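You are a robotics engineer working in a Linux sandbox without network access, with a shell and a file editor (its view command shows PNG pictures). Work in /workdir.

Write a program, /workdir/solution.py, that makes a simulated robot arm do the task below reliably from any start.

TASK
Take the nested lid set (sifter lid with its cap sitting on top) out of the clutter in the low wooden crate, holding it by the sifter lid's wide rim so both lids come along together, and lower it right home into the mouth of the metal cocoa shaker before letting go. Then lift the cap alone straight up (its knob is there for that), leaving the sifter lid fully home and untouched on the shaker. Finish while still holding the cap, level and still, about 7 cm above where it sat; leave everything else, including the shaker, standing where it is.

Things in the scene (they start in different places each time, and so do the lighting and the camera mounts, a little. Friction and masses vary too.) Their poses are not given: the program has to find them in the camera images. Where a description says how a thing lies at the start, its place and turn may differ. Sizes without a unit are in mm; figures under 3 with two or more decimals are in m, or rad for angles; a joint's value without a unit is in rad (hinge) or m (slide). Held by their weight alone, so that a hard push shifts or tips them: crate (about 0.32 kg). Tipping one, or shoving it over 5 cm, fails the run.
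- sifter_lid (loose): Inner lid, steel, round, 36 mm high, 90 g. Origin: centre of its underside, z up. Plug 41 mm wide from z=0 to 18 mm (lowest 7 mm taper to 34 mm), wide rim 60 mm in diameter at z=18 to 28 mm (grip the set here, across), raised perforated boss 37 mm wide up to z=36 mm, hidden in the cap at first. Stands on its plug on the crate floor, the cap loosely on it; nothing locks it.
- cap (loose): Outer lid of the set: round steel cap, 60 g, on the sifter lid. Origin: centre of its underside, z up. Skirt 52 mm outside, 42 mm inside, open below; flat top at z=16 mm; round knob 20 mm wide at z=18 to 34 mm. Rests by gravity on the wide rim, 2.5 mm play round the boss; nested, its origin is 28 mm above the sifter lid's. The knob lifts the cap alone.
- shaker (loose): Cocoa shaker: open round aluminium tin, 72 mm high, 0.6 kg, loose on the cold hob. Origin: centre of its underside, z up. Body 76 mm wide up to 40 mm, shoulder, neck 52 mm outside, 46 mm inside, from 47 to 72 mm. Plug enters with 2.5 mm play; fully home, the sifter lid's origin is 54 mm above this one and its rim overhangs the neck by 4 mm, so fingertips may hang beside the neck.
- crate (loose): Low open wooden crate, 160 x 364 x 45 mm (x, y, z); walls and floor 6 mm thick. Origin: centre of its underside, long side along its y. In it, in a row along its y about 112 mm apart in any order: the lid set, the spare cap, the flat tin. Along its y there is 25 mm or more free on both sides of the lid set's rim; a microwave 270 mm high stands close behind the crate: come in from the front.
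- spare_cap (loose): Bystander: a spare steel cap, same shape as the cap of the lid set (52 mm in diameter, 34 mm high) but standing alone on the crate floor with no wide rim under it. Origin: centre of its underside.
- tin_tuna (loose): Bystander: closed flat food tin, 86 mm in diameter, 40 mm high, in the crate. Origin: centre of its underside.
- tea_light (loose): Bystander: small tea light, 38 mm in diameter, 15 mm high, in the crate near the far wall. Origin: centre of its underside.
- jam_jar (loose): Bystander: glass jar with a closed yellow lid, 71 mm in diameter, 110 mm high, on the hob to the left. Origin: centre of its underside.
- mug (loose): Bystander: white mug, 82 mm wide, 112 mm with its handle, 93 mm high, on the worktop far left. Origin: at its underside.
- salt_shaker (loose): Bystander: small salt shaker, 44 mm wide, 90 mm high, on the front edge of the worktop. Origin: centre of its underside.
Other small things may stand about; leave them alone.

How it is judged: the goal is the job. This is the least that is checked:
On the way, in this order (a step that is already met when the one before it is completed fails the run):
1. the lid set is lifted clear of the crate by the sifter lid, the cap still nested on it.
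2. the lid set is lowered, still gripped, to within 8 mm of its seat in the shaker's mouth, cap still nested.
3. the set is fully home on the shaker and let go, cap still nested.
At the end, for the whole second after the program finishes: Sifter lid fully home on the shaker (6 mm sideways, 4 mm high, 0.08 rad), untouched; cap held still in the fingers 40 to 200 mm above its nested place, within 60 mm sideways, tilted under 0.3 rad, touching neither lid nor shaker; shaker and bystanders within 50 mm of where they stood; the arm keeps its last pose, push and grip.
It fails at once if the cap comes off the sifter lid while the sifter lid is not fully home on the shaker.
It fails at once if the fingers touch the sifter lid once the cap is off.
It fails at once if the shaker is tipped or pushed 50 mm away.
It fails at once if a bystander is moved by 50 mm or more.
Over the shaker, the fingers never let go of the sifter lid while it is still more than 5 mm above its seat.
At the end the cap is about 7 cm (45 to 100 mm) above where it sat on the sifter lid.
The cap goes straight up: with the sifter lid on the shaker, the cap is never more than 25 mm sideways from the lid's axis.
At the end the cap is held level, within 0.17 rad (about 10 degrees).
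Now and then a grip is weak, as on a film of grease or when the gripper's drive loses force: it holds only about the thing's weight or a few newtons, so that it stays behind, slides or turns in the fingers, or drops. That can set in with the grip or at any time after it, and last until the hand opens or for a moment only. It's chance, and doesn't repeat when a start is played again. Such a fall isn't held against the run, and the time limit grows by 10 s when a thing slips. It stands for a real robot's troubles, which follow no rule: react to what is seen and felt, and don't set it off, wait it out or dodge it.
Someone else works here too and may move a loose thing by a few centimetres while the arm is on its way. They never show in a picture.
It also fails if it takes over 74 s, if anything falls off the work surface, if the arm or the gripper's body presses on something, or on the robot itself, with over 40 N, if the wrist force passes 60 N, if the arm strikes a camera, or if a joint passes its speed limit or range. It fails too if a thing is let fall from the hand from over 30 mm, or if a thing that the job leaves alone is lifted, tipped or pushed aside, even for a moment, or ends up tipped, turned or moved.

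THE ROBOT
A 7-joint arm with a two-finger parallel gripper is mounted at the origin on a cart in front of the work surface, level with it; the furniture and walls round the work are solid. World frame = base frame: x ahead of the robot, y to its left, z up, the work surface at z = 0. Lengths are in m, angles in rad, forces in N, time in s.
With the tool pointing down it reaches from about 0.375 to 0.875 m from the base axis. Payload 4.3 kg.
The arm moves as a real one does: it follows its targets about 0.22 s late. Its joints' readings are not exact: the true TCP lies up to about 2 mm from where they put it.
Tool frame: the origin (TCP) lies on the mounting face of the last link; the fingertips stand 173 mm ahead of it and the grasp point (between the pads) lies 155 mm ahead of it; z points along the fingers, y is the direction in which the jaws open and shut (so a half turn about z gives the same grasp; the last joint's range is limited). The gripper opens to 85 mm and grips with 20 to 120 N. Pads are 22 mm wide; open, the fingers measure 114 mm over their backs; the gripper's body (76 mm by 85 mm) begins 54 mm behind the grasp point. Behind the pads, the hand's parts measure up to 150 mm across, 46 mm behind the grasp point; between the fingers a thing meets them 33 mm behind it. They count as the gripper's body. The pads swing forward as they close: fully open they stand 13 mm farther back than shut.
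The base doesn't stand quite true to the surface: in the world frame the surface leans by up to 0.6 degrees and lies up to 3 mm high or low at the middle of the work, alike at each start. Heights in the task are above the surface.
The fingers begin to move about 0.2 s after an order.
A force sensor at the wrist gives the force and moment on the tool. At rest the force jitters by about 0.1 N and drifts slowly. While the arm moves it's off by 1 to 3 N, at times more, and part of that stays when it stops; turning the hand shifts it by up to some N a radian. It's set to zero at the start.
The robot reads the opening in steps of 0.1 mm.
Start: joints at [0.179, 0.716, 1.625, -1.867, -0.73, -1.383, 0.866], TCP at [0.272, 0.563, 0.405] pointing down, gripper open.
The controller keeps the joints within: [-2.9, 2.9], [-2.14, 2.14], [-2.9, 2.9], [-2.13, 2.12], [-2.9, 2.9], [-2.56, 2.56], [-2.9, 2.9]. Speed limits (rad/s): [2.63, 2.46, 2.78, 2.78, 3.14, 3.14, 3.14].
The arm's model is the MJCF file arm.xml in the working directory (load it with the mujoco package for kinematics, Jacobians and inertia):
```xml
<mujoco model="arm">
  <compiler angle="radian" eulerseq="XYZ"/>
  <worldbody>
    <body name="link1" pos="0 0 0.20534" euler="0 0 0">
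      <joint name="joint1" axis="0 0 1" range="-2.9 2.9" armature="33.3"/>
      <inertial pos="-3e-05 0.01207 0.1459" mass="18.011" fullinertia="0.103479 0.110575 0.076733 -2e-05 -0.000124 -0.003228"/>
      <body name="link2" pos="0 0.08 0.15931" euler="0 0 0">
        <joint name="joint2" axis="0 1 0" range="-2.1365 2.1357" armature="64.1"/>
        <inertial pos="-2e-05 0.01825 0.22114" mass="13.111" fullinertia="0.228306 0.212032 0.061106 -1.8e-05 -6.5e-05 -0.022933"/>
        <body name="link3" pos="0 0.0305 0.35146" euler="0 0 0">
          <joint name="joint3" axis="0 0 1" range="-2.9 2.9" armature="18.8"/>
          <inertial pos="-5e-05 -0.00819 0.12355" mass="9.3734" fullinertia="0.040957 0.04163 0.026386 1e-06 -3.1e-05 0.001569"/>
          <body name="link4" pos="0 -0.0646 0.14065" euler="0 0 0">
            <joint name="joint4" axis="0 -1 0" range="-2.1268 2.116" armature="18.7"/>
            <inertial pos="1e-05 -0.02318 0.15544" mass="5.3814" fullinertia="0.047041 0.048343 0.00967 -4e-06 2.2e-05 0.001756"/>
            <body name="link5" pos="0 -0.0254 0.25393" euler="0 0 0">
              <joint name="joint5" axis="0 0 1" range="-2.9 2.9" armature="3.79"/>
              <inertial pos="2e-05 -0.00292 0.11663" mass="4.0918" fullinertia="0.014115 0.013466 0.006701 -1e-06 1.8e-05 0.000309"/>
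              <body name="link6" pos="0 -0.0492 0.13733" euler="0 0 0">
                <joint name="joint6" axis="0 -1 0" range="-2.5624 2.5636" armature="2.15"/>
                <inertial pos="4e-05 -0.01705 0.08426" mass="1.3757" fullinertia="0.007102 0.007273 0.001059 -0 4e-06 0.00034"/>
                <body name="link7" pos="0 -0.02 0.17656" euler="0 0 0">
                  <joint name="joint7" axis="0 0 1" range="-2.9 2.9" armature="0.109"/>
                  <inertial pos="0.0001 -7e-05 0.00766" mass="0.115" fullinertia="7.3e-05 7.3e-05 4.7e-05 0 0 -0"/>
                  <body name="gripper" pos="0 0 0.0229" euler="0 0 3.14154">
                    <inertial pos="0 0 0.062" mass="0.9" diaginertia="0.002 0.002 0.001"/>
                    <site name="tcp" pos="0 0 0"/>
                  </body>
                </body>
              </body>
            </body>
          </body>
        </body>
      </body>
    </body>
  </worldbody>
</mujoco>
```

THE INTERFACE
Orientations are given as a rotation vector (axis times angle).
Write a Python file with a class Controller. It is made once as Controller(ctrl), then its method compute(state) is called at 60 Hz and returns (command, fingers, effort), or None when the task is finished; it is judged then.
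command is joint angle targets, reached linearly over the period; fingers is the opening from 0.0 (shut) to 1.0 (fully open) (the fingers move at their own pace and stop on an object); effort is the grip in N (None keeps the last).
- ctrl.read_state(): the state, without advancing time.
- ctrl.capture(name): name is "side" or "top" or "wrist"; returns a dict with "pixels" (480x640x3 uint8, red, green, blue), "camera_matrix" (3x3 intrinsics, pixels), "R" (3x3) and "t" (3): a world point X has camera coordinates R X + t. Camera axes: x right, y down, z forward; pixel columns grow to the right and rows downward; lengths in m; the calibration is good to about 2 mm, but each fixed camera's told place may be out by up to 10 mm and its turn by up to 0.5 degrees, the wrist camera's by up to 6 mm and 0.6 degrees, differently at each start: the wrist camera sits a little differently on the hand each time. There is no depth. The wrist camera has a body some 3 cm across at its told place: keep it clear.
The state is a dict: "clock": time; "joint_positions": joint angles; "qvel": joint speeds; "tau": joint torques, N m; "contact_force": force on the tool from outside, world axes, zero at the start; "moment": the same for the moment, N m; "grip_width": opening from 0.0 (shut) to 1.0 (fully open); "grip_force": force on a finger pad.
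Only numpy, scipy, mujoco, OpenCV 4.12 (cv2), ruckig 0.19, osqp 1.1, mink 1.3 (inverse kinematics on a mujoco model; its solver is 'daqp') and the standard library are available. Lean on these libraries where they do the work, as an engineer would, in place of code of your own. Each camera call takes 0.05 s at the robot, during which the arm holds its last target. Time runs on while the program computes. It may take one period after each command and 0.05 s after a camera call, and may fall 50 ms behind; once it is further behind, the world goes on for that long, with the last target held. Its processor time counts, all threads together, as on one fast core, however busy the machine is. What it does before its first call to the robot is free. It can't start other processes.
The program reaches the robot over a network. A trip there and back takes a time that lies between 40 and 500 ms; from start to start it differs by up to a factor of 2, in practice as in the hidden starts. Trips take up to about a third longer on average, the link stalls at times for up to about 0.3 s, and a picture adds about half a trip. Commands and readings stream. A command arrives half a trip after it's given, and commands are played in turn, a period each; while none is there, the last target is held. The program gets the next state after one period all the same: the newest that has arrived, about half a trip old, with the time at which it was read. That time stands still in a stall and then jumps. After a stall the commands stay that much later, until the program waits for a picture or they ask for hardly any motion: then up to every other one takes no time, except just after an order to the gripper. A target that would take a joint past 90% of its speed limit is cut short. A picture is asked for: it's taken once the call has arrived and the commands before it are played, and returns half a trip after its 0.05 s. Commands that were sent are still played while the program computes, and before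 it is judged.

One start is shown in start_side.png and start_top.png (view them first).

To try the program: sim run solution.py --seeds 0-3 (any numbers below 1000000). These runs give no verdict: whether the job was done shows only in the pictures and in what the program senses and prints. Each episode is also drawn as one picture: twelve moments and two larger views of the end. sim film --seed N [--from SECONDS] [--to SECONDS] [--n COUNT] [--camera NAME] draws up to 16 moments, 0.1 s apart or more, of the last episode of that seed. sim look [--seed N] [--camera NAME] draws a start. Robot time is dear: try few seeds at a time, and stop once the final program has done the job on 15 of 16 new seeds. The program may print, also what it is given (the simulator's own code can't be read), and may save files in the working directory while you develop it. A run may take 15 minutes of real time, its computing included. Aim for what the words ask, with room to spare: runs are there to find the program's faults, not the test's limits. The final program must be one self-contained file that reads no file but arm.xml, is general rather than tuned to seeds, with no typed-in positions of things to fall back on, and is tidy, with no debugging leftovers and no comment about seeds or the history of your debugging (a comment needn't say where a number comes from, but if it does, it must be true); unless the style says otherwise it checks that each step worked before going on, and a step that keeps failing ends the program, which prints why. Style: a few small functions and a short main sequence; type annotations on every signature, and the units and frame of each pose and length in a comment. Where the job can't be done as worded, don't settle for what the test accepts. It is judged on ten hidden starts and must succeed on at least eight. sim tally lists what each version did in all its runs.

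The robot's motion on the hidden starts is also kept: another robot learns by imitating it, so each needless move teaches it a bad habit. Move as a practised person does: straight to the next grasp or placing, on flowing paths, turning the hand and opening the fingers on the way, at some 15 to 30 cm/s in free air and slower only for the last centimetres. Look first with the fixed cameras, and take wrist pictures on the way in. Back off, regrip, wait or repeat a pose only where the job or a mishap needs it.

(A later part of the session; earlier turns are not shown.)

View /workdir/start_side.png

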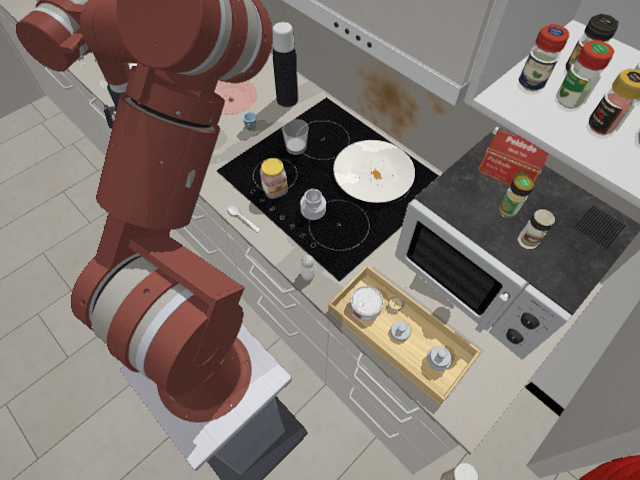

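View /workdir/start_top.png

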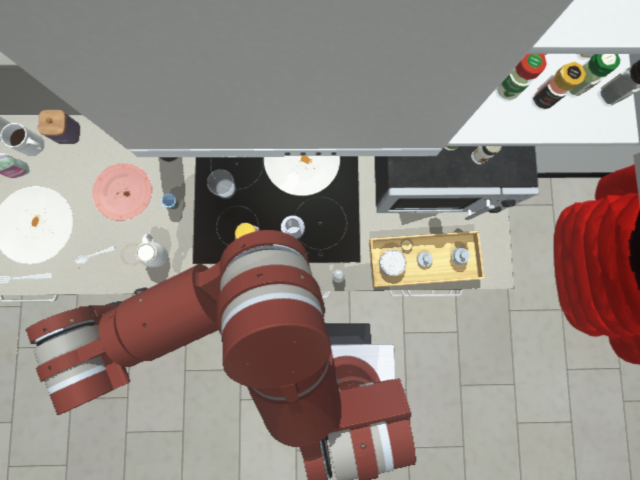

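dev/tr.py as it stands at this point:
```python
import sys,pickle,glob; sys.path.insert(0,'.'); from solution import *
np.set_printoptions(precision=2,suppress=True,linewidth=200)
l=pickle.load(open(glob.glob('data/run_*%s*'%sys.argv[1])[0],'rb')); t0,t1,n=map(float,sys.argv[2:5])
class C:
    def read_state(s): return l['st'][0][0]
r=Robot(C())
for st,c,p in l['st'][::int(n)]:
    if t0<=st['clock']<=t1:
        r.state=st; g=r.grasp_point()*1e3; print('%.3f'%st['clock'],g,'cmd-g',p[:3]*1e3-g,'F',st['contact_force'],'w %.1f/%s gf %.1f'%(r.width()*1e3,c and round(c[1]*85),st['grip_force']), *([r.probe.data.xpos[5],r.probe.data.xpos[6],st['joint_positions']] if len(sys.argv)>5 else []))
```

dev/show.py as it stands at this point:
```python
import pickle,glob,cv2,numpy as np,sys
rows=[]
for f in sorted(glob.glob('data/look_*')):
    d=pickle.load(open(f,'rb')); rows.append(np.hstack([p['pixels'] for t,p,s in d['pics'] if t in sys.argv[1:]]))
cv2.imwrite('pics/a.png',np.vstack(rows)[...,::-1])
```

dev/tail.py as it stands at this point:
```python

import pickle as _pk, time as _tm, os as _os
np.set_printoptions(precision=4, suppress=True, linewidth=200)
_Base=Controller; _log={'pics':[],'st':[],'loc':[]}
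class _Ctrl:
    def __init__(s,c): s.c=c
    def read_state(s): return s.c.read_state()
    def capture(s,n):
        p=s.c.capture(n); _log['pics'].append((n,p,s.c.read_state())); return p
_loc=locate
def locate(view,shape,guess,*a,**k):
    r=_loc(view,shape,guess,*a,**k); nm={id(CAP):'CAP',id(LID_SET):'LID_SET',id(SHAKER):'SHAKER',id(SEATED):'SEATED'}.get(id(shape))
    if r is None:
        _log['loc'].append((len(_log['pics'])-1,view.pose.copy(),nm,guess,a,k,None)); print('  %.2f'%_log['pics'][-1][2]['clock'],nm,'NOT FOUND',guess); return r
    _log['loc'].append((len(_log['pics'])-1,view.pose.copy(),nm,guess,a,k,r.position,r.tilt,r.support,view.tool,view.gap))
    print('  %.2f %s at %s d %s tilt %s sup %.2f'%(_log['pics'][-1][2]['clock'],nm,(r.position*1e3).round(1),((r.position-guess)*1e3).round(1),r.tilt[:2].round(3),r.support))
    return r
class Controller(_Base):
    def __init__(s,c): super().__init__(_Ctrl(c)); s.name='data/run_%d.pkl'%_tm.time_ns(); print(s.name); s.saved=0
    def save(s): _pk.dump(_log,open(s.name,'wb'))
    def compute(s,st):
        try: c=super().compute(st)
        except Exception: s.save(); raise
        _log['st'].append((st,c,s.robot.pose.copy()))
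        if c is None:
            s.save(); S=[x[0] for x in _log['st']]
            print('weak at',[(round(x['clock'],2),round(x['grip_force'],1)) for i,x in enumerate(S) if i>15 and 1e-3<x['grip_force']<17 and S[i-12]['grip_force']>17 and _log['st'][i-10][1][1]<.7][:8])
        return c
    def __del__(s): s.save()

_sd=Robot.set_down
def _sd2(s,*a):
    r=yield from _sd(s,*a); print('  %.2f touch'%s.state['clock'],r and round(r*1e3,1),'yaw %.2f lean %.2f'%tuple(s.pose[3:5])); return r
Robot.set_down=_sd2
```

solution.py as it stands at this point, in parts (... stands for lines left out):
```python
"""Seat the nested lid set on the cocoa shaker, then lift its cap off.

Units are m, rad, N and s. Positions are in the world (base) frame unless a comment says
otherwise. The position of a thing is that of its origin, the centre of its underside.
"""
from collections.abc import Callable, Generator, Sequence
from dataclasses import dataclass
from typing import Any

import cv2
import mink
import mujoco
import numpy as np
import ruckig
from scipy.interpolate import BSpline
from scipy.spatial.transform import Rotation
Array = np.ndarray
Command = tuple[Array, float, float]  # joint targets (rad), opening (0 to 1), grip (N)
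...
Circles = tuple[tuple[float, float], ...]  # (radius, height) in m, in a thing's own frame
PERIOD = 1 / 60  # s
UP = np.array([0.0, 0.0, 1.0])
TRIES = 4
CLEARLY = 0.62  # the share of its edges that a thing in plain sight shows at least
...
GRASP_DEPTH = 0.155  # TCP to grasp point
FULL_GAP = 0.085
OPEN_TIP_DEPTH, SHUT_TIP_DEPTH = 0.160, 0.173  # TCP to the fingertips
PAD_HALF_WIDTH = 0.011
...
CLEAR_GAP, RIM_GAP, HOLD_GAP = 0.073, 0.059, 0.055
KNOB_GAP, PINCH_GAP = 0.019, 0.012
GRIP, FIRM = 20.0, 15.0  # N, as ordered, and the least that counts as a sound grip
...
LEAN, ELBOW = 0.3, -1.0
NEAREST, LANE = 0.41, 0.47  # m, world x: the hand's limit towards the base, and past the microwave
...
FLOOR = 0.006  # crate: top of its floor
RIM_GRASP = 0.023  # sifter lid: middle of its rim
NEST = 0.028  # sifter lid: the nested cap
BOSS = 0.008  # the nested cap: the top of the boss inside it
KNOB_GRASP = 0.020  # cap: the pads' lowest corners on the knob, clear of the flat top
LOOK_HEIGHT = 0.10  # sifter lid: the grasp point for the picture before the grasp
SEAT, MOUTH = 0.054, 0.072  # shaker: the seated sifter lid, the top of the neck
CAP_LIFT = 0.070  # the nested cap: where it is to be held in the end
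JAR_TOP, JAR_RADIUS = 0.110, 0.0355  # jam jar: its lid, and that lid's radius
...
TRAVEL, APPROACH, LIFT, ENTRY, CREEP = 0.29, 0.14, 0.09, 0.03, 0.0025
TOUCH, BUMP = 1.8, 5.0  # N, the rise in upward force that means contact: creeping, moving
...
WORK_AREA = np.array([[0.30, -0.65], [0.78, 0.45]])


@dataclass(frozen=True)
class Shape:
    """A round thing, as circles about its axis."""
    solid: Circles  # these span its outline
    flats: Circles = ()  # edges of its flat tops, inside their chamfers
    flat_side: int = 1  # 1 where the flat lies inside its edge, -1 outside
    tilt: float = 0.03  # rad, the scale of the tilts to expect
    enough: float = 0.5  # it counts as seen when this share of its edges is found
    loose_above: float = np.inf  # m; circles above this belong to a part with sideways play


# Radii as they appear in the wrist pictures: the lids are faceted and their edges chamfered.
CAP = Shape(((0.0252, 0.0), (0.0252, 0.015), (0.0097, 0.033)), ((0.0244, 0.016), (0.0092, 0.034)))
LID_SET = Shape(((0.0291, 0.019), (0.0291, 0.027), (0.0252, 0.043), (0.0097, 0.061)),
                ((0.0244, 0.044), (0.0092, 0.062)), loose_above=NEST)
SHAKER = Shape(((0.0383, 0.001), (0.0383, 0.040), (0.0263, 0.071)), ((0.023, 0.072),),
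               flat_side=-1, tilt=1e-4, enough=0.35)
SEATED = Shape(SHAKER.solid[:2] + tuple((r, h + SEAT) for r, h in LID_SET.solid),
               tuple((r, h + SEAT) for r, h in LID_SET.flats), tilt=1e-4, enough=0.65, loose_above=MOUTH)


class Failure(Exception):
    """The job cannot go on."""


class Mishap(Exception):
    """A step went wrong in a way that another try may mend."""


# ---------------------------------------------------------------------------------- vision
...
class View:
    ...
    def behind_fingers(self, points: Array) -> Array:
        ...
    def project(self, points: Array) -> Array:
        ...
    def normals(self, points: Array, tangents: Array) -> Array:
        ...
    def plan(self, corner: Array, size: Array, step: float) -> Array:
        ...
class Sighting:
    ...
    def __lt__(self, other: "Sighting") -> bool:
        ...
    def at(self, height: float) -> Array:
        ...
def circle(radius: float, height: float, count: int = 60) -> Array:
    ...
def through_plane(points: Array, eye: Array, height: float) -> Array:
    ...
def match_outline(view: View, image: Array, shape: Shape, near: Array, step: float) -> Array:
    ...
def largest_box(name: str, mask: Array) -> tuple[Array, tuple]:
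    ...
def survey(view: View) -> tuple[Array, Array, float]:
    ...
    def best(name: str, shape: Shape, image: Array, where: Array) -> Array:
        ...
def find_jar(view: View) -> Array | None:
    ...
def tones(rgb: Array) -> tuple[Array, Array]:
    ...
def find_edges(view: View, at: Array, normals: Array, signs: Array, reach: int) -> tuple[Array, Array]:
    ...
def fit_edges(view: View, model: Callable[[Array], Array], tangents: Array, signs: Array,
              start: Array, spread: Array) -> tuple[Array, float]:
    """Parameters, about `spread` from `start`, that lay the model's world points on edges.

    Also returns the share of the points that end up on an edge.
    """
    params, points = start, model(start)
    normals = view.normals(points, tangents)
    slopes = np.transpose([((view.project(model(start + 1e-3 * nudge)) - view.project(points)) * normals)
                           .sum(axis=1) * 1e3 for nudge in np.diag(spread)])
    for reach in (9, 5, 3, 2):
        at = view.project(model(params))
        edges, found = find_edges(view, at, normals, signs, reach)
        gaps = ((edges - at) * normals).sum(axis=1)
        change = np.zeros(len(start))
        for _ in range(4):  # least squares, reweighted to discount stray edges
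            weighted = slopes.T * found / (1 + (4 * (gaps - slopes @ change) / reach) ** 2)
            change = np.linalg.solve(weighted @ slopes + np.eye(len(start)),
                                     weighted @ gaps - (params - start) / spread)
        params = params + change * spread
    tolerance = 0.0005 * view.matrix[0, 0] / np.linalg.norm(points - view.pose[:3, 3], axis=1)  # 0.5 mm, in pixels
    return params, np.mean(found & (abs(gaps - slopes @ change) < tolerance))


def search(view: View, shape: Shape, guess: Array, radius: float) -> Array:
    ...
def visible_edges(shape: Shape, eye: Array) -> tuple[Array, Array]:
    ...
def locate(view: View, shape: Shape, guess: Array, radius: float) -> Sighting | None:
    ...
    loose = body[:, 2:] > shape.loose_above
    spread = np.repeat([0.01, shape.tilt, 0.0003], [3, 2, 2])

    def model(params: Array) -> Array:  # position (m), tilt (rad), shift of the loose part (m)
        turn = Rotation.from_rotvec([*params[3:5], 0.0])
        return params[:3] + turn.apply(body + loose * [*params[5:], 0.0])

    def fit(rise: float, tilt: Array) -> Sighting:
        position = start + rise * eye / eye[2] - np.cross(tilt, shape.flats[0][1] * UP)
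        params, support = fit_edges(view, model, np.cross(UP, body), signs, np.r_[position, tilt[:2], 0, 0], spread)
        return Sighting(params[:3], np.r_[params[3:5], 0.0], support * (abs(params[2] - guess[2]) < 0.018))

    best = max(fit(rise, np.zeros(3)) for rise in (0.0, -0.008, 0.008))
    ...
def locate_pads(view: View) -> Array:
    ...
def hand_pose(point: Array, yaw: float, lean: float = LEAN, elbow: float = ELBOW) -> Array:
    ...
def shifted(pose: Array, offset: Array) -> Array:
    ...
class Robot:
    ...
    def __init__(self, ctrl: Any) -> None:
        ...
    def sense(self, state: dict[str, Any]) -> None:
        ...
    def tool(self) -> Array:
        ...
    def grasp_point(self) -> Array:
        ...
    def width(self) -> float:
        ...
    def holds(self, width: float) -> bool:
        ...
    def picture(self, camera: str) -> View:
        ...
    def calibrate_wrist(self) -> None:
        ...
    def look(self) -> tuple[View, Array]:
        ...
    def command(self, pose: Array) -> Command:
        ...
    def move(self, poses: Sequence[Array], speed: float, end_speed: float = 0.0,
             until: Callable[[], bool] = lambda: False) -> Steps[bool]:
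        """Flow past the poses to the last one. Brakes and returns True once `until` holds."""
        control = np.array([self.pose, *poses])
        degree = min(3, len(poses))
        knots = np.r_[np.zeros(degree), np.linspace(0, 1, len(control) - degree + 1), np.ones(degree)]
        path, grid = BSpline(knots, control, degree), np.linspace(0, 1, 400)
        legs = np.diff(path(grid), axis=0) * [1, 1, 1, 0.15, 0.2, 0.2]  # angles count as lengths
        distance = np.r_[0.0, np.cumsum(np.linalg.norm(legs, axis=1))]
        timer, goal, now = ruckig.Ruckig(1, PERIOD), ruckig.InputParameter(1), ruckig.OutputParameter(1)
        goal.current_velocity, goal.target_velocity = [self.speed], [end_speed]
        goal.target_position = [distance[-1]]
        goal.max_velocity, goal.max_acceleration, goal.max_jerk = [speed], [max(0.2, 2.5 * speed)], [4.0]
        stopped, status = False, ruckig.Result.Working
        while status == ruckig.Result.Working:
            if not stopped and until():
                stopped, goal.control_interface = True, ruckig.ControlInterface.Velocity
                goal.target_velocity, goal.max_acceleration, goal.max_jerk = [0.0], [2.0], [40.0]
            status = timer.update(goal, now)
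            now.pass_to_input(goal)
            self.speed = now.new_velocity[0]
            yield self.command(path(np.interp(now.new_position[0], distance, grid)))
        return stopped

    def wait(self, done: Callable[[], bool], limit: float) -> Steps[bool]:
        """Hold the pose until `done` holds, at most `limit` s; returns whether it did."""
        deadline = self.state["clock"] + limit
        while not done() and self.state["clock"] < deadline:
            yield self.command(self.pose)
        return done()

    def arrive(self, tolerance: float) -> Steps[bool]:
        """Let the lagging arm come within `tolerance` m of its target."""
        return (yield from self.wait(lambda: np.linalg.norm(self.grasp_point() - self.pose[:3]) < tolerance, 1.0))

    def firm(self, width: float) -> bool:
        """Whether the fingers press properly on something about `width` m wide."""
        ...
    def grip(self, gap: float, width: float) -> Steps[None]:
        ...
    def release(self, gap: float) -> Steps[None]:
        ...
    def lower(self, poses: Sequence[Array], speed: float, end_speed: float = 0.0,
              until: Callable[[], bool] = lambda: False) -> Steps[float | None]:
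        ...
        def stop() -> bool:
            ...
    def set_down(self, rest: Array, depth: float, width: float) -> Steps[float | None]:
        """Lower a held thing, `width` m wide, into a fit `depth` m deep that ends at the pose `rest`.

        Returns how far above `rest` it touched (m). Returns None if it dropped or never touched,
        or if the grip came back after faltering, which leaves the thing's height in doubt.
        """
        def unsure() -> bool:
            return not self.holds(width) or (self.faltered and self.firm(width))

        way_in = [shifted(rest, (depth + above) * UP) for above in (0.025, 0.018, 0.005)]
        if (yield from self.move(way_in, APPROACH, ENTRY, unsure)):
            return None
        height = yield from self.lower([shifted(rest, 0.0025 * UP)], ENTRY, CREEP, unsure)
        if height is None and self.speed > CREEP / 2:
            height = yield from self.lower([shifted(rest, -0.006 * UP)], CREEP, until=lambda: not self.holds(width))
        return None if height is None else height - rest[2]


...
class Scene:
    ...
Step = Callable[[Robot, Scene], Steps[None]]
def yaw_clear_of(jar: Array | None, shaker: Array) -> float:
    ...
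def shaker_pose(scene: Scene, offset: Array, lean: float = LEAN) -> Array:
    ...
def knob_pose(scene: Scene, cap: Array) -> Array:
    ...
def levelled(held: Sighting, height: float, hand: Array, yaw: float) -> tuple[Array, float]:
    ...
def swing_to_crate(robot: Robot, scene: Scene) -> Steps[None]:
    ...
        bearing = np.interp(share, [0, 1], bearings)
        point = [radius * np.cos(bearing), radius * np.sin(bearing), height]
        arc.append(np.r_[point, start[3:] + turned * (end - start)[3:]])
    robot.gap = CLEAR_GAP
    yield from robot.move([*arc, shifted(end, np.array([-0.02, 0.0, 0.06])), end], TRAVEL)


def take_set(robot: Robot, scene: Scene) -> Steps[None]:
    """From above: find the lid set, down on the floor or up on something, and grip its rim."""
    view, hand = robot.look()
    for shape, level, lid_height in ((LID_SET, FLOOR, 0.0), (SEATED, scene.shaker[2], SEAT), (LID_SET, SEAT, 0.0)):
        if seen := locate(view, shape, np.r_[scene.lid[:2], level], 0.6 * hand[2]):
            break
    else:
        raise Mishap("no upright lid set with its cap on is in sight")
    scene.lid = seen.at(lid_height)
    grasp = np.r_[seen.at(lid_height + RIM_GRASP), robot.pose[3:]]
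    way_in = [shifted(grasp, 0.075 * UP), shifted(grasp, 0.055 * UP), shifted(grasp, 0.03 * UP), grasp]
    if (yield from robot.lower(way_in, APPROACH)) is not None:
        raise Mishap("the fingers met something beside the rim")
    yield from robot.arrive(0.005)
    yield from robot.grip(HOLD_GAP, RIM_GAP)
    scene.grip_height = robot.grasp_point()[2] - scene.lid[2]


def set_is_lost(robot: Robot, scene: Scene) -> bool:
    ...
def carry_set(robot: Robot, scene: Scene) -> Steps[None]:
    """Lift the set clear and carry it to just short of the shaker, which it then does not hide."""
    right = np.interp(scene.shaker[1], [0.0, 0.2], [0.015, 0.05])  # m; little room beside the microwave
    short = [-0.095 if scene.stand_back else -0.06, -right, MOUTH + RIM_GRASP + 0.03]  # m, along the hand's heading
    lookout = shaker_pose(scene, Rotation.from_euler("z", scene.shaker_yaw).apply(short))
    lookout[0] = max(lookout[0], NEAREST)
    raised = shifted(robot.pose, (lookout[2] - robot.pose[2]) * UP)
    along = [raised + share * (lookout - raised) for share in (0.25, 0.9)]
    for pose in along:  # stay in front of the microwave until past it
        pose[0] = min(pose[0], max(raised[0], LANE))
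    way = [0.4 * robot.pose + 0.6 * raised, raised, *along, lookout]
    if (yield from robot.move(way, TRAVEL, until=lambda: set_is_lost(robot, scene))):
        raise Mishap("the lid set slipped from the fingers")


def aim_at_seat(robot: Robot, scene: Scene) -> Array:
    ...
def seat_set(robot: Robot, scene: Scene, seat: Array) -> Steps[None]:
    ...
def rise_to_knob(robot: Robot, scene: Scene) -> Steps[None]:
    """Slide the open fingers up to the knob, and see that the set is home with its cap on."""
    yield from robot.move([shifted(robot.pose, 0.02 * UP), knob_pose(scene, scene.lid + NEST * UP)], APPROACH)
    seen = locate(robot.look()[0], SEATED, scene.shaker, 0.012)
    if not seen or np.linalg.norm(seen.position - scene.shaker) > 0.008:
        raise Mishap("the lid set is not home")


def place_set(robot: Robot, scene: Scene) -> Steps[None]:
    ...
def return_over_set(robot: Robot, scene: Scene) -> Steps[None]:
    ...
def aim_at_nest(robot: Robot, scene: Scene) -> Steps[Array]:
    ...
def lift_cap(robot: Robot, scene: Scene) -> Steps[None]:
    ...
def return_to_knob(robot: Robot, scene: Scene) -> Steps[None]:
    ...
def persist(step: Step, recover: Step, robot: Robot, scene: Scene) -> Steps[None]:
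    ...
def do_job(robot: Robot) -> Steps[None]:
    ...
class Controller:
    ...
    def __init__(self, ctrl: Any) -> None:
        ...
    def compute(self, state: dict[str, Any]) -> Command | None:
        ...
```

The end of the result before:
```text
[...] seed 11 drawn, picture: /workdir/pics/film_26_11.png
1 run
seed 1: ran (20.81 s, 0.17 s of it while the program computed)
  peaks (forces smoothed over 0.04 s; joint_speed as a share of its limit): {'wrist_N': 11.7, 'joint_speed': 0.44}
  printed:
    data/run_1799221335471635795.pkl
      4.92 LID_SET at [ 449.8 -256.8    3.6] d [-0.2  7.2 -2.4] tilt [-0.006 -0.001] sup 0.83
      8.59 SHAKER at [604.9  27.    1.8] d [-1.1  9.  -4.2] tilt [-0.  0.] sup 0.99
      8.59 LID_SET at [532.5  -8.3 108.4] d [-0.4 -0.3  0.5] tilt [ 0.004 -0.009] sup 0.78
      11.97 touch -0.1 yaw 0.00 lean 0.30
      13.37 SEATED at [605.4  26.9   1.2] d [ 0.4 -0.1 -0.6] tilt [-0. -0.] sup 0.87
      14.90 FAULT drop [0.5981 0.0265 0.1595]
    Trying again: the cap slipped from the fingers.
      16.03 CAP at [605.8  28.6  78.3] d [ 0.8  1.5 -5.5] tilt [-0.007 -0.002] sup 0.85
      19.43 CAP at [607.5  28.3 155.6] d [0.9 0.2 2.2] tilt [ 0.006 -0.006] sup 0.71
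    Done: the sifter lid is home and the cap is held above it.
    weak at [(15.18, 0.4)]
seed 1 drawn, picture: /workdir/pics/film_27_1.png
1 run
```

```bash
cd /workdir; cat > dev/one.py <<'E'
import sys,pickle,glob,dataclasses; sys.path.insert(0,'.'); from solution import *; import solution as S
np.set_printoptions(precision=1,suppress=True,linewidth=200)
l=pickle.load(open(glob.glob('data/run_*%s*'%sys.argv[1])[0],'rb')); cur=[l['pics'][1][1]]; st=l['pics'][1][2]
rb=Robot(type('C',(),{'read_state':lambda s:st,'capture':lambda s,n:cur[0]})()); rb.calibrate_wrist()
i,_,nm,g,a,*_=l['loc'][int(sys.argv[2])]; cur[0]=l['pics'][i][1]; rb.state=l['pics'][i][2]; v=rb.look()[0]
sh=dataclasses.replace(getattr(S,nm),enough=0)
for r in (a[0],.012): print(nm,r,search(v,sh,g,r)*1e3,locate(v,sh,g,r))
cv2.imwrite('pics/a.png',cv2.resize(v.pixels[...,::-1],None,fx=1.5,fy=1.5))
E
python dev/one.py 018835470 4; python dev/tr.py 018835470 11.9 16 6
```

View /workdir/pics/a.png

```text
SEATED 0.09322866190992787 [573.3 230.5   0.4] Sighting(position=array([0.6, 0.2, 0. ]), tilt=array([0., 0., 0.]), support=np.float64(0.52046783625731))
SEATED 0.012 [573.3 230.5   0.4] Sighting(position=array([0.6, 0.2, 0. ]), tilt=array([0., 0., 0.]), support=np.float64(0.52046783625731))
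11.992 [571.67 230.69  98.07] cmd-g [ 1.66 -0.21 -9.21] F [-2.29  0.79 -1.9 ] w 58.8/55 gf 22.0
12.092 [572.55 231.51  95.87] cmd-g [  0.77  -1.04 -10.01] F [-2.23  0.36 -1.73] w 58.8/55 gf 22.0
12.192 [573.2  231.5   92.97] cmd-g [  0.13  -1.03 -10.11] F [-2.1   0.42 -2.13] w 58.8/55 gf 22.0
12.283 [573.32 230.95  89.88] cmd-g [ 0.01 -0.48 -9.13] F [-2.39 -0.02 -1.84] w 58.8/55 gf 22.0
12.383 [573.25 230.43  86.47] cmd-g [ 0.08  0.04 -6.04] F [-2.45  0.16 -0.46] w 63.7/73 gf 0.0
12.483 [573.29 230.3   83.5 ] cmd-g [ 0.04  0.17 -3.07] F [-2.46  0.22 -0.55] w 63.8/73 gf 0.0
12.592 [573.3  230.27  81.36] cmd-g [ 0.02  0.2  -0.92] F [-8.83 -0.32 28.18] w 59.0/73 gf 17.3
12.683 [573.98 230.57  81.21] cmd-g [-0.66 -0.1  -0.78] F [-2.57  0.12 -1.45] w 61.4/73 gf 0.0
12.792 [573.9  230.73  81.04] cmd-g [-0.58 -0.26 -0.41] F [-2.21  0.21 -0.64] w 72.9/73 gf 0.0
12.892 [573.82 230.71  80.84] cmd-g [-0.5  -0.24  2.68] F [-2.16  0.24 -0.63] w 73.0/73 gf 0.0
12.992 [573.79 230.7   80.77] cmd-g [-0.66 -0.23 11.89] F [-2.21  0.21 -0.94] w 73.0/73 gf 0.0
13.092 [573.8  230.69  80.78] cmd-g [-1.6  -0.22 27.46] F [-2.24  0.27 -0.63] w 73.0/73 gf 0.0
13.108 [573.79 230.67  80.78] cmd-g [-4.3  -0.2  45.91] F [-2.52  0.29 -0.78] w 73.0/73 gf 0.0
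13.292 [575.39 228.24  91.08] cmd-g [-11.69   2.23  52.27] F [-2.69 -0.2  -0.65] w 73.0/73 gf 0.0
13.392 [576.55 229.   102.99] cmd-g [-21.57   1.49  49.47] F [-2.    0.31 -0.63] w 73.0/73 gf 0.0
13.492 [575.75 230.43 115.53] cmd-g [-26.38   0.05  38.43] F [-2.3  -0.17 -0.58] w 73.0/73 gf 0.0
13.592 [572.21 230.44 130.13] cmd-g [-23.95   0.04  23.87] F [-2.49  0.05 -0.32] w 73.0/73 gf 0.0
13.692 [566.95 230.86 144.73] cmd-g [-18.69  -0.38   9.27] F [-2.26  0.09  0.05] w 73.0/73 gf 0.0
13.792 [559.5  231.49 153.69] cmd-g [-11.25  -1.     0.31] F [-2.86  0.77  0.55] w 73.0/73 gf 0.0
14.217 [549.19 230.88 154.19] cmd-g [-0.29 -0.42 -0.3 ] F [-2.26  0.28 -0.53] w 73.0/73 gf 0.0
14.325 [549.2  230.8  154.18] cmd-g [ 3.36 -0.48 -0.99] F [-2.19  0.31 -0.61] w 73.0/73 gf 0.0
14.425 [548.86 230.59 153.98] cmd-g [10.68 -0.54 -2.62] F [-2.36  0.21 -0.53] w 73.0/73 gf 0.0
14.525 [547.93 230.31 153.01] cmd-g [21.21 -0.63 -6.28] F [-2.04 -0.03 -0.1 ] w 73.0/73 gf 0.0
14.625 [548.32 229.81 150.75] cmd-g [ 27.28  -0.38 -15.47] F [-2.67  0.36 -0.55] w 73.0/73 gf 0.0
14.725 [556.07 230.62 149.21] cmd-g [ 19.83  -1.2  -27.92] F [-3.05  1.04 -0.64] w 73.0/73 gf 0.0
14.825 [567.45 231.53 145.38] cmd-g [  8.45  -2.11 -38.08] F [-1.51  1.19  0.05] w 73.0/73 gf 0.0
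14.925 [572.75 230.7  134.77] cmd-g [  3.14  -1.28 -40.64] F [-1.42  0.36  0.37] w 73.0/73 gf 0.0
15.025 [574.21 229.24 120.52] cmd-g [  1.69   0.18 -36.37] F [-2.02  0.17 -0.61] w 73.0/73 gf 0.0
15.108 [574.05 228.94 108.7 ] cmd-g [  1.85   0.48 -31.04] F [-1.97  0.11 -0.57] w 73.0/73 gf 0.0
15.108 [574.05 228.94 108.7 ] cmd-g [  1.85   0.48 -34.03] F [-1.97  0.11 -0.57] w 73.0/73 gf 0.0
15.325 [572.91 228.28  83.47] cmd-g [ 2.99  1.14 -9.13] F [-2.42  0.25 -1.73] w 73.0/73 gf 0.0
15.425 [573.33 228.03  79.28] cmd-g [ 2.56  1.39 -4.94] F [-2.48  0.23 -1.07] w 73.0/73 gf 0.0
15.525 [575.   229.21  79.05] cmd-g [ 0.9   0.21 -4.71] F [-2.32  0.57 -0.6 ] w 73.0/55 gf 0.0
15.625 [576.27 230.47  78.29] cmd-g [-0.37 -1.05 -3.95] F [-1.8   0.53 -0.3 ] w 73.0/55 gf 0.0
15.725 [576.16 230.33  76.4 ] cmd-g [-0.27 -0.91 -2.06] F [-1.97  0.01 -0.23] w 73.0/55 gf 0.0
15.825 [575.9  229.88  74.97] cmd-g [ 0.   -0.46 -0.63] F [-2.38  0.12 -0.43] w 73.0/55 gf 0.0
15.925 [575.85 229.82  74.5 ] cmd-g [ 0.05 -0.4  -0.16] F [-7.39  6.96  9.09] w 60.2/55 gf 4.9
```

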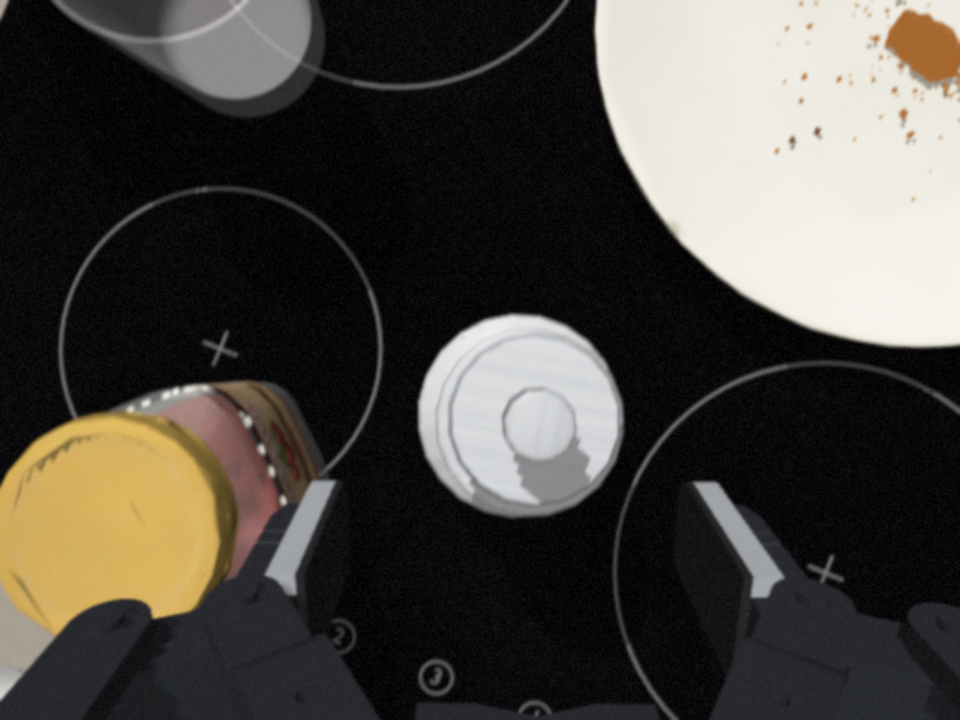

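```bash
cd /workdir; python - <<'E'
s=open('solution.py').read()
def rep(a,b):
    global s
    assert s.count(a)==1,(a,s.count(a)); s=s.replace(a,b)
def between(a,b,new):
    global s
    i=s.index(a); j=s.index(b,i); s=s[:i]+new+s[j:]
between("SEATED = Shape","\n\nclass Failure","")
between("def take_set","    way_in = [shifted(grasp",'''def looks_home(view: View, scene: Scene) -> bool:
    """Whether the cap is seen where it sits when the set is home on the shaker."""
    nest = scene.shaker + (SEAT + NEST) * UP
    seen = locate(view, CAP, nest, 0.012)
    return seen is not None and np.linalg.norm(seen.position - nest) < 0.009


def find_set(view: View, scene: Scene, radius: float) -> Sighting:
    """The lid set within `radius` m of its last place: in the shaker, low down, or up on something."""
    if np.linalg.norm((scene.lid - scene.shaker)[:2]) < 0.03 and looks_home(view, scene):
        return Sighting(scene.shaker + SEAT * UP, np.zeros(3), 1.0)
    for level in (FLOOR, SEAT):
        if seen := locate(view, LID_SET, np.r_[scene.lid[:2], level], radius):
            return seen
    raise Mishap("no upright lid set with its cap on is in sight")


def take_set(robot: Robot, scene: Scene) -> Steps[None]:
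    """From above: find the lid set, come down round it and grip its rim."""
    view, hand = robot.look()
    seen = find_set(view, scene, 0.6 * hand[2])
    scene.lid = seen.position
    grasp = np.r_[seen.at(RIM_GRASP), robot.pose[3:]]
''')
between("    seen = locate(robot.look()[0], SEATED","        raise Mishap(\"the lid set is not home","    if not looks_home(robot.look()[0], scene):\n")
rep("    loose_above: float = np.inf","    loose_above: float = np.inf")
open('solution.py','w').write(s)
t=open('dev/tail.py').read().replace(",id(SEATED):'SEATED'",""); open('dev/tail.py','w').write(t)
E
cat > dev/home.py <<'E'
import sys,pickle,glob; sys.path.insert(0,'.'); from solution import *
np.set_printoptions(precision=1,suppress=True,linewidth=200)
for f in sorted(glob.glob('data/run_*')):
    l=pickle.load(open(f,'rb')); cur=[l['pics'][1][1]]; st=l['pics'][1][2]
    rb=Robot(type('C',(),{'read_state':lambda s:st,'capture':lambda s,n:cur[0]})()); rb.calibrate_wrist()
    for i,_,nm,g,*r in l['loc']:
        if nm=='SHAKER': sh=r[2]
        if nm in('SEATED','SHAKER'):
            cur[0]=l['pics'][i][1]; rb.state=l['pics'][i][2]; n=sh+[0,0,.082]; s=locate(rb.look()[0],CAP,n,.012)
            print('seated' if nm=='SEATED' else '      open',s and ((s.position-n)*1e3,round(s.support,2)))
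E
python dev/home.py | sort
mk(){ (cat solution.py dev/tail.py; echo "$2"; cat dev/fault.py) > dev/$1.py; }
mk f4 "MOVE=([0,0,0],[0,0,0]); FAULTS=[('drop',HOLD_GAP,lambda p:p[1]>.03)]"
sim run dev/f4.py --seeds 7
```

```text
      open (array([ -1.2,  -2.6, -16.2]), np.float64(0.67))
      open None
      open None
      open None
      open None
      open None
      open None
      open None
      open None
      open None
      open None
      open None
      open None
      open None
      open None
      open None
      open None
      open None
      open None
seated (array([ 1.2,  0.4, -1.9]), np.float64(0.82))
seated (array([ 2.7, -1.3,  3.1]), np.float64(0.6))
seated (array([-0.1, -0.3, -0.5]), np.float64(0.9))
seated (array([-0.2,  0. , -1.1]), np.float64(0.84))
seated (array([-0.3,  0.6,  0. ]), np.float64(0.78))
seated (array([-0.4,  0.1, -0.5]), np.float64(0.8))
seated (array([-0.5,  0.6, -0.1]), np.float64(0.83))
seated (array([-0.7,  0. , -0.3]), np.float64(0.89))
seated (array([-0.8,  0.1,  2.8]), np.float64(0.65))
seated (array([-0.8,  0.5, -0.8]), np.float64(0.67))
seated (array([-0.9,  0.9,  0.7]), np.float64(0.74))
seated (array([0.3, 1. , 0.4]), np.float64(0.92))
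seed 7: ran (12.48 s, 0.52 s of it while the program computed)
  peaks (forces smoothed over 0.04 s; joint_speed as a share of its limit): {'wrist_N': 15.82, 'joint_speed': 0.37}
  printed:
    data/run_1799221529372763125.pkl
      5.16 LID_SET at [ 455.5 -323.7    4.2] d [ 1.5 -5.7 -1.8] tilt [-0.006 -0.006] sup 0.77
      8.47 FAULT drop [ 0.4672 -0.0571  0.1328]
    Trying again: the lid set slipped from the fingers.
      10.49 LID_SET NOT FOUND [0.4686 0.029  0.006 ]
      10.49 LID_SET NOT FOUND [0.4686 0.029  0.054 ]
    Trying again: no upright lid set with its cap on is in sight.
      10.76 LID_SET NOT FOUND [0.4686 0.029  0.006 ]
      10.76 LID_SET NOT FOUND [0.4686 0.029  0.054 ]
    Trying again: no upright lid set with its cap on is in sight.
      11.03 LID_SET NOT FOUND [0.4686 0.029  0.006 ]
      11.03 LID_SET NOT FOUND [0.4686 0.029  0.054 ]
    Stopped: place_set keeps failing: no upright lid set with its cap on is in sight.
    weak at []
seed 7 drawn, picture: /workdir/pics/film_28_7.png
1 run
```

```bash
cd /workdir; sim film --seed 7 --from 8.5 --to 10.2 --n 12 --camera wrist
```

View /workdir/pics/film_28_7.png

```text
picture: /workdir/pics/part_0_7.png
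```

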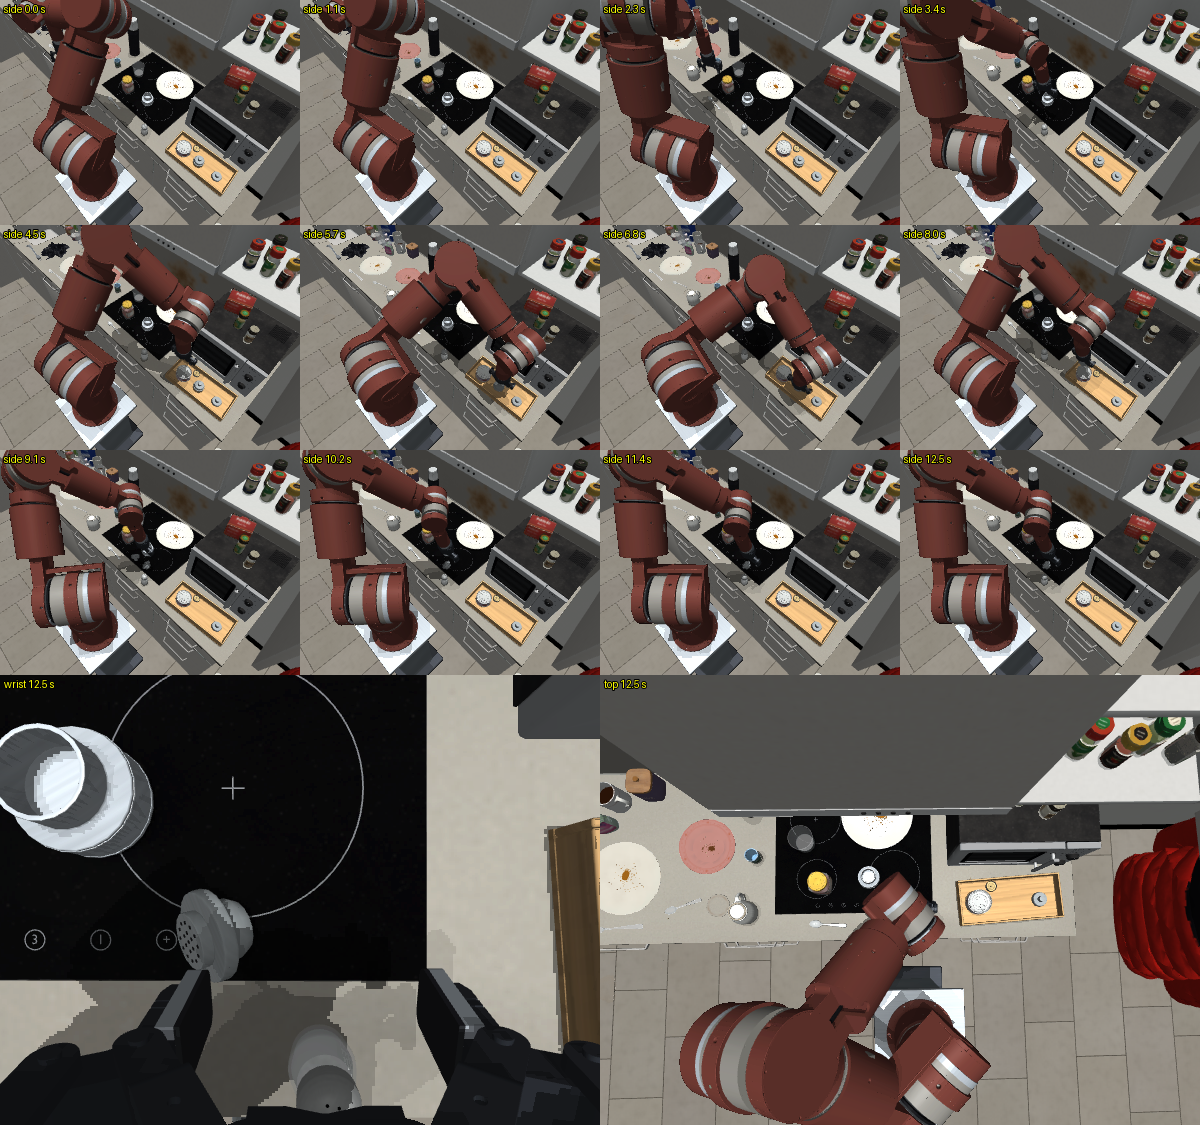

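```bash
cd /workdir; python - <<'E'
s=open('solution.py').read()
def rep(a,b):
    global s
    assert s.count(a)==1,(a,s.count(a)); s=s.replace(a,b)
rep("(0.0097, 0.033)), ((0.0244, 0.016), (0.0092, 0.034)))","(0.0097, 0.033)),\n            ((0.0244, 0.016), (0.0092, 0.034)), enough=0.42)")
rep("    tolerance = 0.0005 * view.matrix[0, 0] / np.linalg.norm(points - view.pose[:3, 3], axis=1)  # 0.5 mm, in pixels\n    return params, np.mean(found & (abs(gaps - slopes @ change) < tolerance))","    pixel = np.linalg.norm(points - view.pose[:3, 3], axis=1) / view.matrix[0, 0]  # m\n    return params, np.mean(found & (abs(gaps - slopes @ change) * pixel < 0.0005))")
rep("""        params, support = fit_edges(view, model, np.cross(UP, body), signs, np.r_[position, tilt[:2], 0, 0], spread)
        return Sighting(params[:3], np.r_[params[3:5], 0.0], support * (abs(params[2] - guess[2]) < 0.018))""","""        first = np.r_[position, tilt[:2], 0.0, 0.0]
        params, support = fit_edges(view, model, np.cross(UP, body), signs, first, spread)
        plausible = abs(params[2] - guess[2]) < 0.018  # a thing of another size fits at another height
        return Sighting(params[:3], np.r_[params[3:5], 0.0], support if plausible else 0.0)""")
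rep("    def fit(rise: float, tilt: Array) -> Sighting:","    def fit(rise: float, tilt: Array) -> Sighting:  # starting `rise` m higher, tilted (rad, world)")
rep("    short = [-0.095 if scene.stand_back else -0.06, -right, MOUTH + RIM_GRASP + 0.03]  # m, along the hand's heading\n","    back = 0.095 if scene.stand_back else 0.06  # m\n    short = [-back, -right, MOUTH + RIM_GRASP + 0.03]  # m from the shaker, turned with the hand\n")
rep("        return (yield from self.wait(lambda: np.linalg.norm(self.grasp_point() - self.pose[:3]) < tolerance, 1.0))","        yield from self.wait(lambda: np.linalg.norm(self.grasp_point() - self.pose[:3]) < tolerance, 1.0)")
rep("def arrive(self, tolerance: float) -> Steps[bool]:","def arrive(self, tolerance: float) -> Steps[None]:")
rep("            height = yield from self.lower([shifted(rest, -0.006 * UP)], CREEP, until=lambda: not self.holds(width))","            beyond = shifted(rest, -0.006 * UP)\n            height = yield from self.lower([beyond], CREEP, until=lambda: not self.holds(width))")
rep("        if height is None and self.speed > CREEP / 2:","        if height is None and self.speed > CREEP / 2:  # still under way, so nothing has stopped it")
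rep("    flats: Circles = ()","    flats: Circles")
rep("\"\"\"Flow past the poses to the last one. Brakes","\"\"\"Flow past the hand poses to the last one (m/s). Brakes")
rep("""otherwise. The position of a thing is that of its origin, the centre of its underside.
""","""otherwise. The position of a thing is that of its origin, the centre of its underside; a hand
pose is as in hand_pose.

The side camera gives rough places. The wrist camera, calibrated on the fingertips, refines them
on the way in by fitting the things' circles to edges. The seat is found by touch.
""")
open('solution.py','w').write(s)
E
awk 'length>110{print FILENAME": "FNR": "length}' solution.py; wc -l solution.py; grep -n "print" solution.py
python - <<'E'
import ast,re
src=open('/workdir/solution.py').read(); t=ast.parse(src)
for n in ast.walk(t):
    if isinstance(n,ast.FunctionDef):
        if n.returns is None or any(a.annotation is None and a.arg!='self' for a in n.args.args): print('unannotated',n.name)
        if len(re.findall(r'\b'+n.name+r'\b',src))<2: print('unused',n.name)
for c in set(re.findall(r'\b[A-Z_]{3,}\b',src)):
    if len(re.findall(r'\b'+c+r'\b',src))<2: print('once',c)
E
sed -n 295,440p solution.py; sim run solution.py --seeds 100-107
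```

```text
796 solution.py
767:            print(f"Trying again: {mishap}.")
780:    print("Done: the sifter lid is home and the cap is held above it.")
795:            print(f"Stopped: {reason}.")
unused __lt__
unused compute
once RETR_EXTERNAL
once ZYX
once CHAIN_APPROX_SIMPLE
once BORDER_CONSTANT
once CC_STAT_AREA
once MORPH_OPEN
once WARP_INVERSE_MAP
    for ring, sign in [(c, 0) for c in shape.solid] + [(c, shape.flat_side) for c in shape.flats]:
        points = circle(*ring, round(2400 * ring[0]))
        for size, height in shape.solid:
            if (size, height) != ring and (sign == 0 or height > ring[1]):
                points = points[np.hypot(*through_plane(points, eye, height).T) > size]
        edges.append(points)
        signs += [sign] * len(points)
    return np.concatenate(edges), np.array(signs)


def locate(view: View, shape: Shape, guess: Array, radius: float) -> Sighting | None:
    """Find a thing within `radius` m of `guess`, and at about its height, in a wrist picture."""
    start = search(view, shape, guess, radius)
    eye = view.pose[:3, 3] - start
    body, signs = visible_edges(shape, eye)
    in_view = ~view.behind_fingers(body + start)
    if in_view.mean() < 0.3:
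        return None
    body, signs = body[in_view], signs[in_view]
    loose = body[:, 2:] > shape.loose_above
    spread = np.repeat([0.01, shape.tilt, 0.0003], [3, 2, 2])

    def model(params: Array) -> Array:  # position (m), tilt (rad), shift of the loose part (m)
        turn = Rotation.from_rotvec([*params[3:5], 0.0])
        return params[:3] + turn.apply(body + loose * [*params[5:], 0.0])

    def fit(rise: float, tilt: Array) -> Sighting:  # starting `rise` m higher, tilted (rad, world)
        position = start + rise * eye / eye[2] - np.cross(tilt, shape.flats[0][1] * UP)
        first = np.r_[position, tilt[:2], 0.0, 0.0]
        params, support = fit_edges(view, model, np.cross(UP, body), signs, first, spread)
        plausible = abs(params[2] - guess[2]) < 0.018  # a thing of another size fits at another height
        return Sighting(params[:3], np.r_[params[3:5], 0.0], support if plausible else 0.0)

    best = max(fit(rise, np.zeros(3)) for rise in (0.0, -0.008, 0.008))
    if best.support < CLEARLY:
        best = max(best, *(fit(0.0, tilt) for tilt in circle(7 * shape.tilt, 0.0, 4)))
    return best if best.support > shape.enough else None


def locate_pads(view: View) -> Array:
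    """How far the open pads appear from their true place (m), in a view given in the tool frame."""
    corners = [np.array([-PAD_HALF_WIDTH, side * FULL_GAP / 2, OPEN_TIP_DEPTH]) for side in (1, -1)]
    sides = [(corner, way) for corner in corners for way in (np.array([1.0, 0, 0]), -UP)]
    spots = np.linspace(0.003, 0.019, 14)[:, None]  # m from the corner
    points = np.concatenate([corner + spots * way for corner, way in sides])
    tangents = np.repeat([way for _, way in sides], len(spots), axis=0)
    light = tones(cv2.GaussianBlur(view.pixels, (0, 0), 1.5))[0]
    slope = np.dstack([cv2.Sobel(light, -1, 1, 0), cv2.Sobel(light, -1, 0, 1)])
    axis = np.linspace(-0.008, 0.008, 17)
    shifts = np.stack(np.meshgrid(axis, axis, axis[::2]), axis=-1).reshape(-1, 3)
    seen = cv2.remap(slope, np.float32(view.project(points + shifts[:, None])), None, cv2.INTER_LINEAR)
    contrast = abs(np.einsum("spk,pk->sp", seen, view.normals(points, tangents))).sum(axis=1)
    shift, support = fit_edges(view, lambda p: points + p, tangents, np.zeros(len(points)),
                               shifts[contrast.argmax()], np.full(3, 0.01))
    if support < 0.5:
        raise Failure("the wrist camera does not see the fingertips")
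    return shift


# ----------------------------------------------------------------------------------- robot

def hand_pose(point: Array, yaw: float, lean: float = LEAN, elbow: float = ELBOW) -> Array:
    """A pose: grasp point (m, world), yaw about z, lean about the jaw axis and joint 3 (rad)."""
    return np.r_[point, yaw, lean, elbow]


def shifted(pose: Array, offset: Array) -> Array:
    """The same pose, moved by `offset` (m, world)."""
    return pose + np.r_[offset, 0.0, 0.0, 0.0]


class Robot:
    """Smooth hand motion, the gripper and the cameras."""

    def __init__(self, ctrl: Any) -> None:
        model = mujoco.MjModel.from_xml_path("arm.xml")
        self.ctrl = ctrl
        self.target, self.probe = mink.Configuration(model), mink.Configuration(model)
        self.tool_task = mink.FrameTask("tcp", "site", position_cost=1.0, orientation_cost=0.5)
        self.elbow_task = mink.PostureTask(model, cost=0.01 * np.eye(7)[2])
        self.limits = [mink.ConfigurationLimit(model, min_distance_from_limits=0.03)]
        self.state: dict[str, Any] = ctrl.read_state()
        self.target.update(self.state["joint_positions"])
        tool = self.tool()
        self.pose = hand_pose(self.grasp_point(), np.arctan2(tool[1, 0], tool[0, 0]), 0.0, self.target.q[2])
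        self.speed = 0.0  # m/s along the path
        self.gap = FULL_GAP  # m, as ordered
        self.faltered = False  # whether the grip has been weak since the last wrist picture
        self.told_mount = self.true_mount = np.eye(4)  # wrist camera to tool, m

    def sense(self, state: dict[str, Any]) -> None:
        """Take in a new reading."""
        self.state = state
        self.faltered |= state["grip_force"] < FIRM

    def tool(self) -> Array:
        """The measured tool pose: 4x4, tool to world, m."""
        self.probe.update(self.state["joint_positions"])
        return self.probe.get_transform_frame_to_world("tcp", "site").as_matrix()

    def grasp_point(self) -> Array:
        """The measured grasp point, m, world."""
        return self.tool()[:3] @ [0.0, 0.0, GRASP_DEPTH, 1.0]

    def width(self) -> float:
        """The measured finger gap, m."""
        return self.state["grip_width"] * FULL_GAP

    def holds(self, width: float) -> bool:
        """Whether the fingers rest on something about `width` m wide."""
        return abs(self.width() - width) < 0.0025

    def picture(self, camera: str) -> View:
        """A picture with the camera's pose as told."""
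        shot = self.ctrl.capture(camera)
        to_camera = np.r_[np.c_[shot["R"], shot["t"]], [[0, 0, 0, 1]]]
        return View(shot["pixels"], shot["camera_matrix"], np.linalg.inv(to_camera))

    def calibrate_wrist(self) -> None:
        """Find the wrist camera's true place from the open fingers. The arm must be at rest."""
        view = self.picture("wrist")
        view.pose = self.told_mount = np.linalg.inv(self.tool()) @ view.pose
        self.true_mount = self.told_mount.copy()
        self.true_mount[:3, 3] -= locate_pads(view)

    def look(self) -> tuple[View, Array]:
        """A calibrated wrist picture, and the grasp point (m, world) when it was taken."""
        view = self.picture("wrist")
        tool = view.pose @ np.linalg.inv(self.told_mount)
        view.pose, view.tool, view.gap = tool @ self.true_mount, tool, self.width()
        self.faltered = False
        return view, tool[:3] @ [0.0, 0.0, GRASP_DEPTH, 1.0]

    def command(self, pose: Array) -> Command:
        """One period's command for a hand pose close to the last."""
        turn = Rotation.from_euler("ZYX", [pose[3], -pose[4], np.pi]).as_matrix()
        self.tool_task.set_target(mink.SE3.from_rotation_and_translation(
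            mink.SO3.from_matrix(turn), pose[:3] - GRASP_DEPTH * turn[:, 2]))
        self.elbow_task.set_target(np.full(7, pose[5]))
        for _ in range(2):
            rates = mink.solve_ik(self.target, [self.tool_task, self.elbow_task], PERIOD, "daqp",
                                  damping=1e-6, limits=self.limits)
            self.target.integrate_inplace(rates, PERIOD)
        if np.linalg.norm(self.tool_task.compute_error(self.target)[:3]) > 0.01:
            raise Failure("the path leaves the arm's reach")
        self.pose = pose
seed 100: ran (18.69 s, 0.15 s of it while the program computed)
  peaks (forces smoothed over 0.04 s; joint_speed as a share of its limit): {'wrist_N': 18.28, 'joint_speed': 0.35}
  printed:
    Done: the sifter lid is home and the cap is held above it.
seed 101: ran (18.96 s, 0.12 s of it while the program computed)
  peaks (forces smoothed over 0.04 s; joint_speed as a share of its limit): {'wrist_N': 19.82, 'joint_speed': 0.35}
  printed:
    Done: the sifter lid is home and the cap is held above it.
seed 102: ran (18.52 s, 0.12 s of it while the program computed)
  peaks (forces smoothed over 0.04 s; joint_speed as a share of its limit): {'wrist_N': 36.38, 'joint_speed': 0.35}
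  printed:
    Done: the sifter lid is home and the cap is held above it.
seed 103: ran (18.41 s, 0.12 s of it while the program computed)
  peaks (forces smoothed over 0.04 s; joint_speed as a share of its limit): {'wrist_N': 24.47, 'joint_speed': 0.36}
  printed:
    Done: the sifter lid is home and the cap is held above it.
seed 104: ran (17.8 s, 0.06 s of it while the program computed)
  peaks (forces smoothed over 0.04 s; joint_speed as a share of its limit): {'wrist_N': 23.82, 'joint_speed': 0.38}
  printed:
    Done: the sifter lid is home and the cap is held above it.
seed 105: ran (18.56 s, 0.08 s of it while the program computed)
  peaks (forces smoothed over 0.04 s; joint_speed as a share of its limit): {'wrist_N': 22.51, 'joint_speed': 0.37}
  printed:
    Done: the sifter lid is home and the cap is held above it.
seed 106: ran (16.85 s, 0.1 s of it while the program computed)
  peaks (forces smoothed over 0.04 s; joint_speed as a share of its limit): {'wrist_N': 23.98, 'joint_speed': 0.42}
  printed:
    Done: the sifter lid is home and the cap is held above it.
seed 107: ran (21.71 s, 0.07 s of it while the program computed)
  peaks (forces smoothed over 0.04 s; joint_speed as a share of its limit): {'wrist_N': 19.27, 'joint_speed': 0.38}
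  printed:
    Trying again: the lid set slipped from the fingers.
    Done: the sifter lid is home and the cap is held above it.
seed 100 drawn, picture: /workdir/pics/film_36_100.png
seed 101 drawn, picture: /workdir/pics/film_36_101.png
seed 102 drawn, picture: /workdir/pics/film_36_102.png
seed 103 drawn, picture: /workdir/pics/film_36_103.png
seed 104 drawn, picture: /workdir/pics/film_36_104.png
seed 105 drawn, picture: /workdir/pics/film_36_105.png
seed 106 drawn, picture: /workdir/pics/film_36_106.png
seed 107 drawn, picture: /workdir/pics/film_36_107.png
8 run
```

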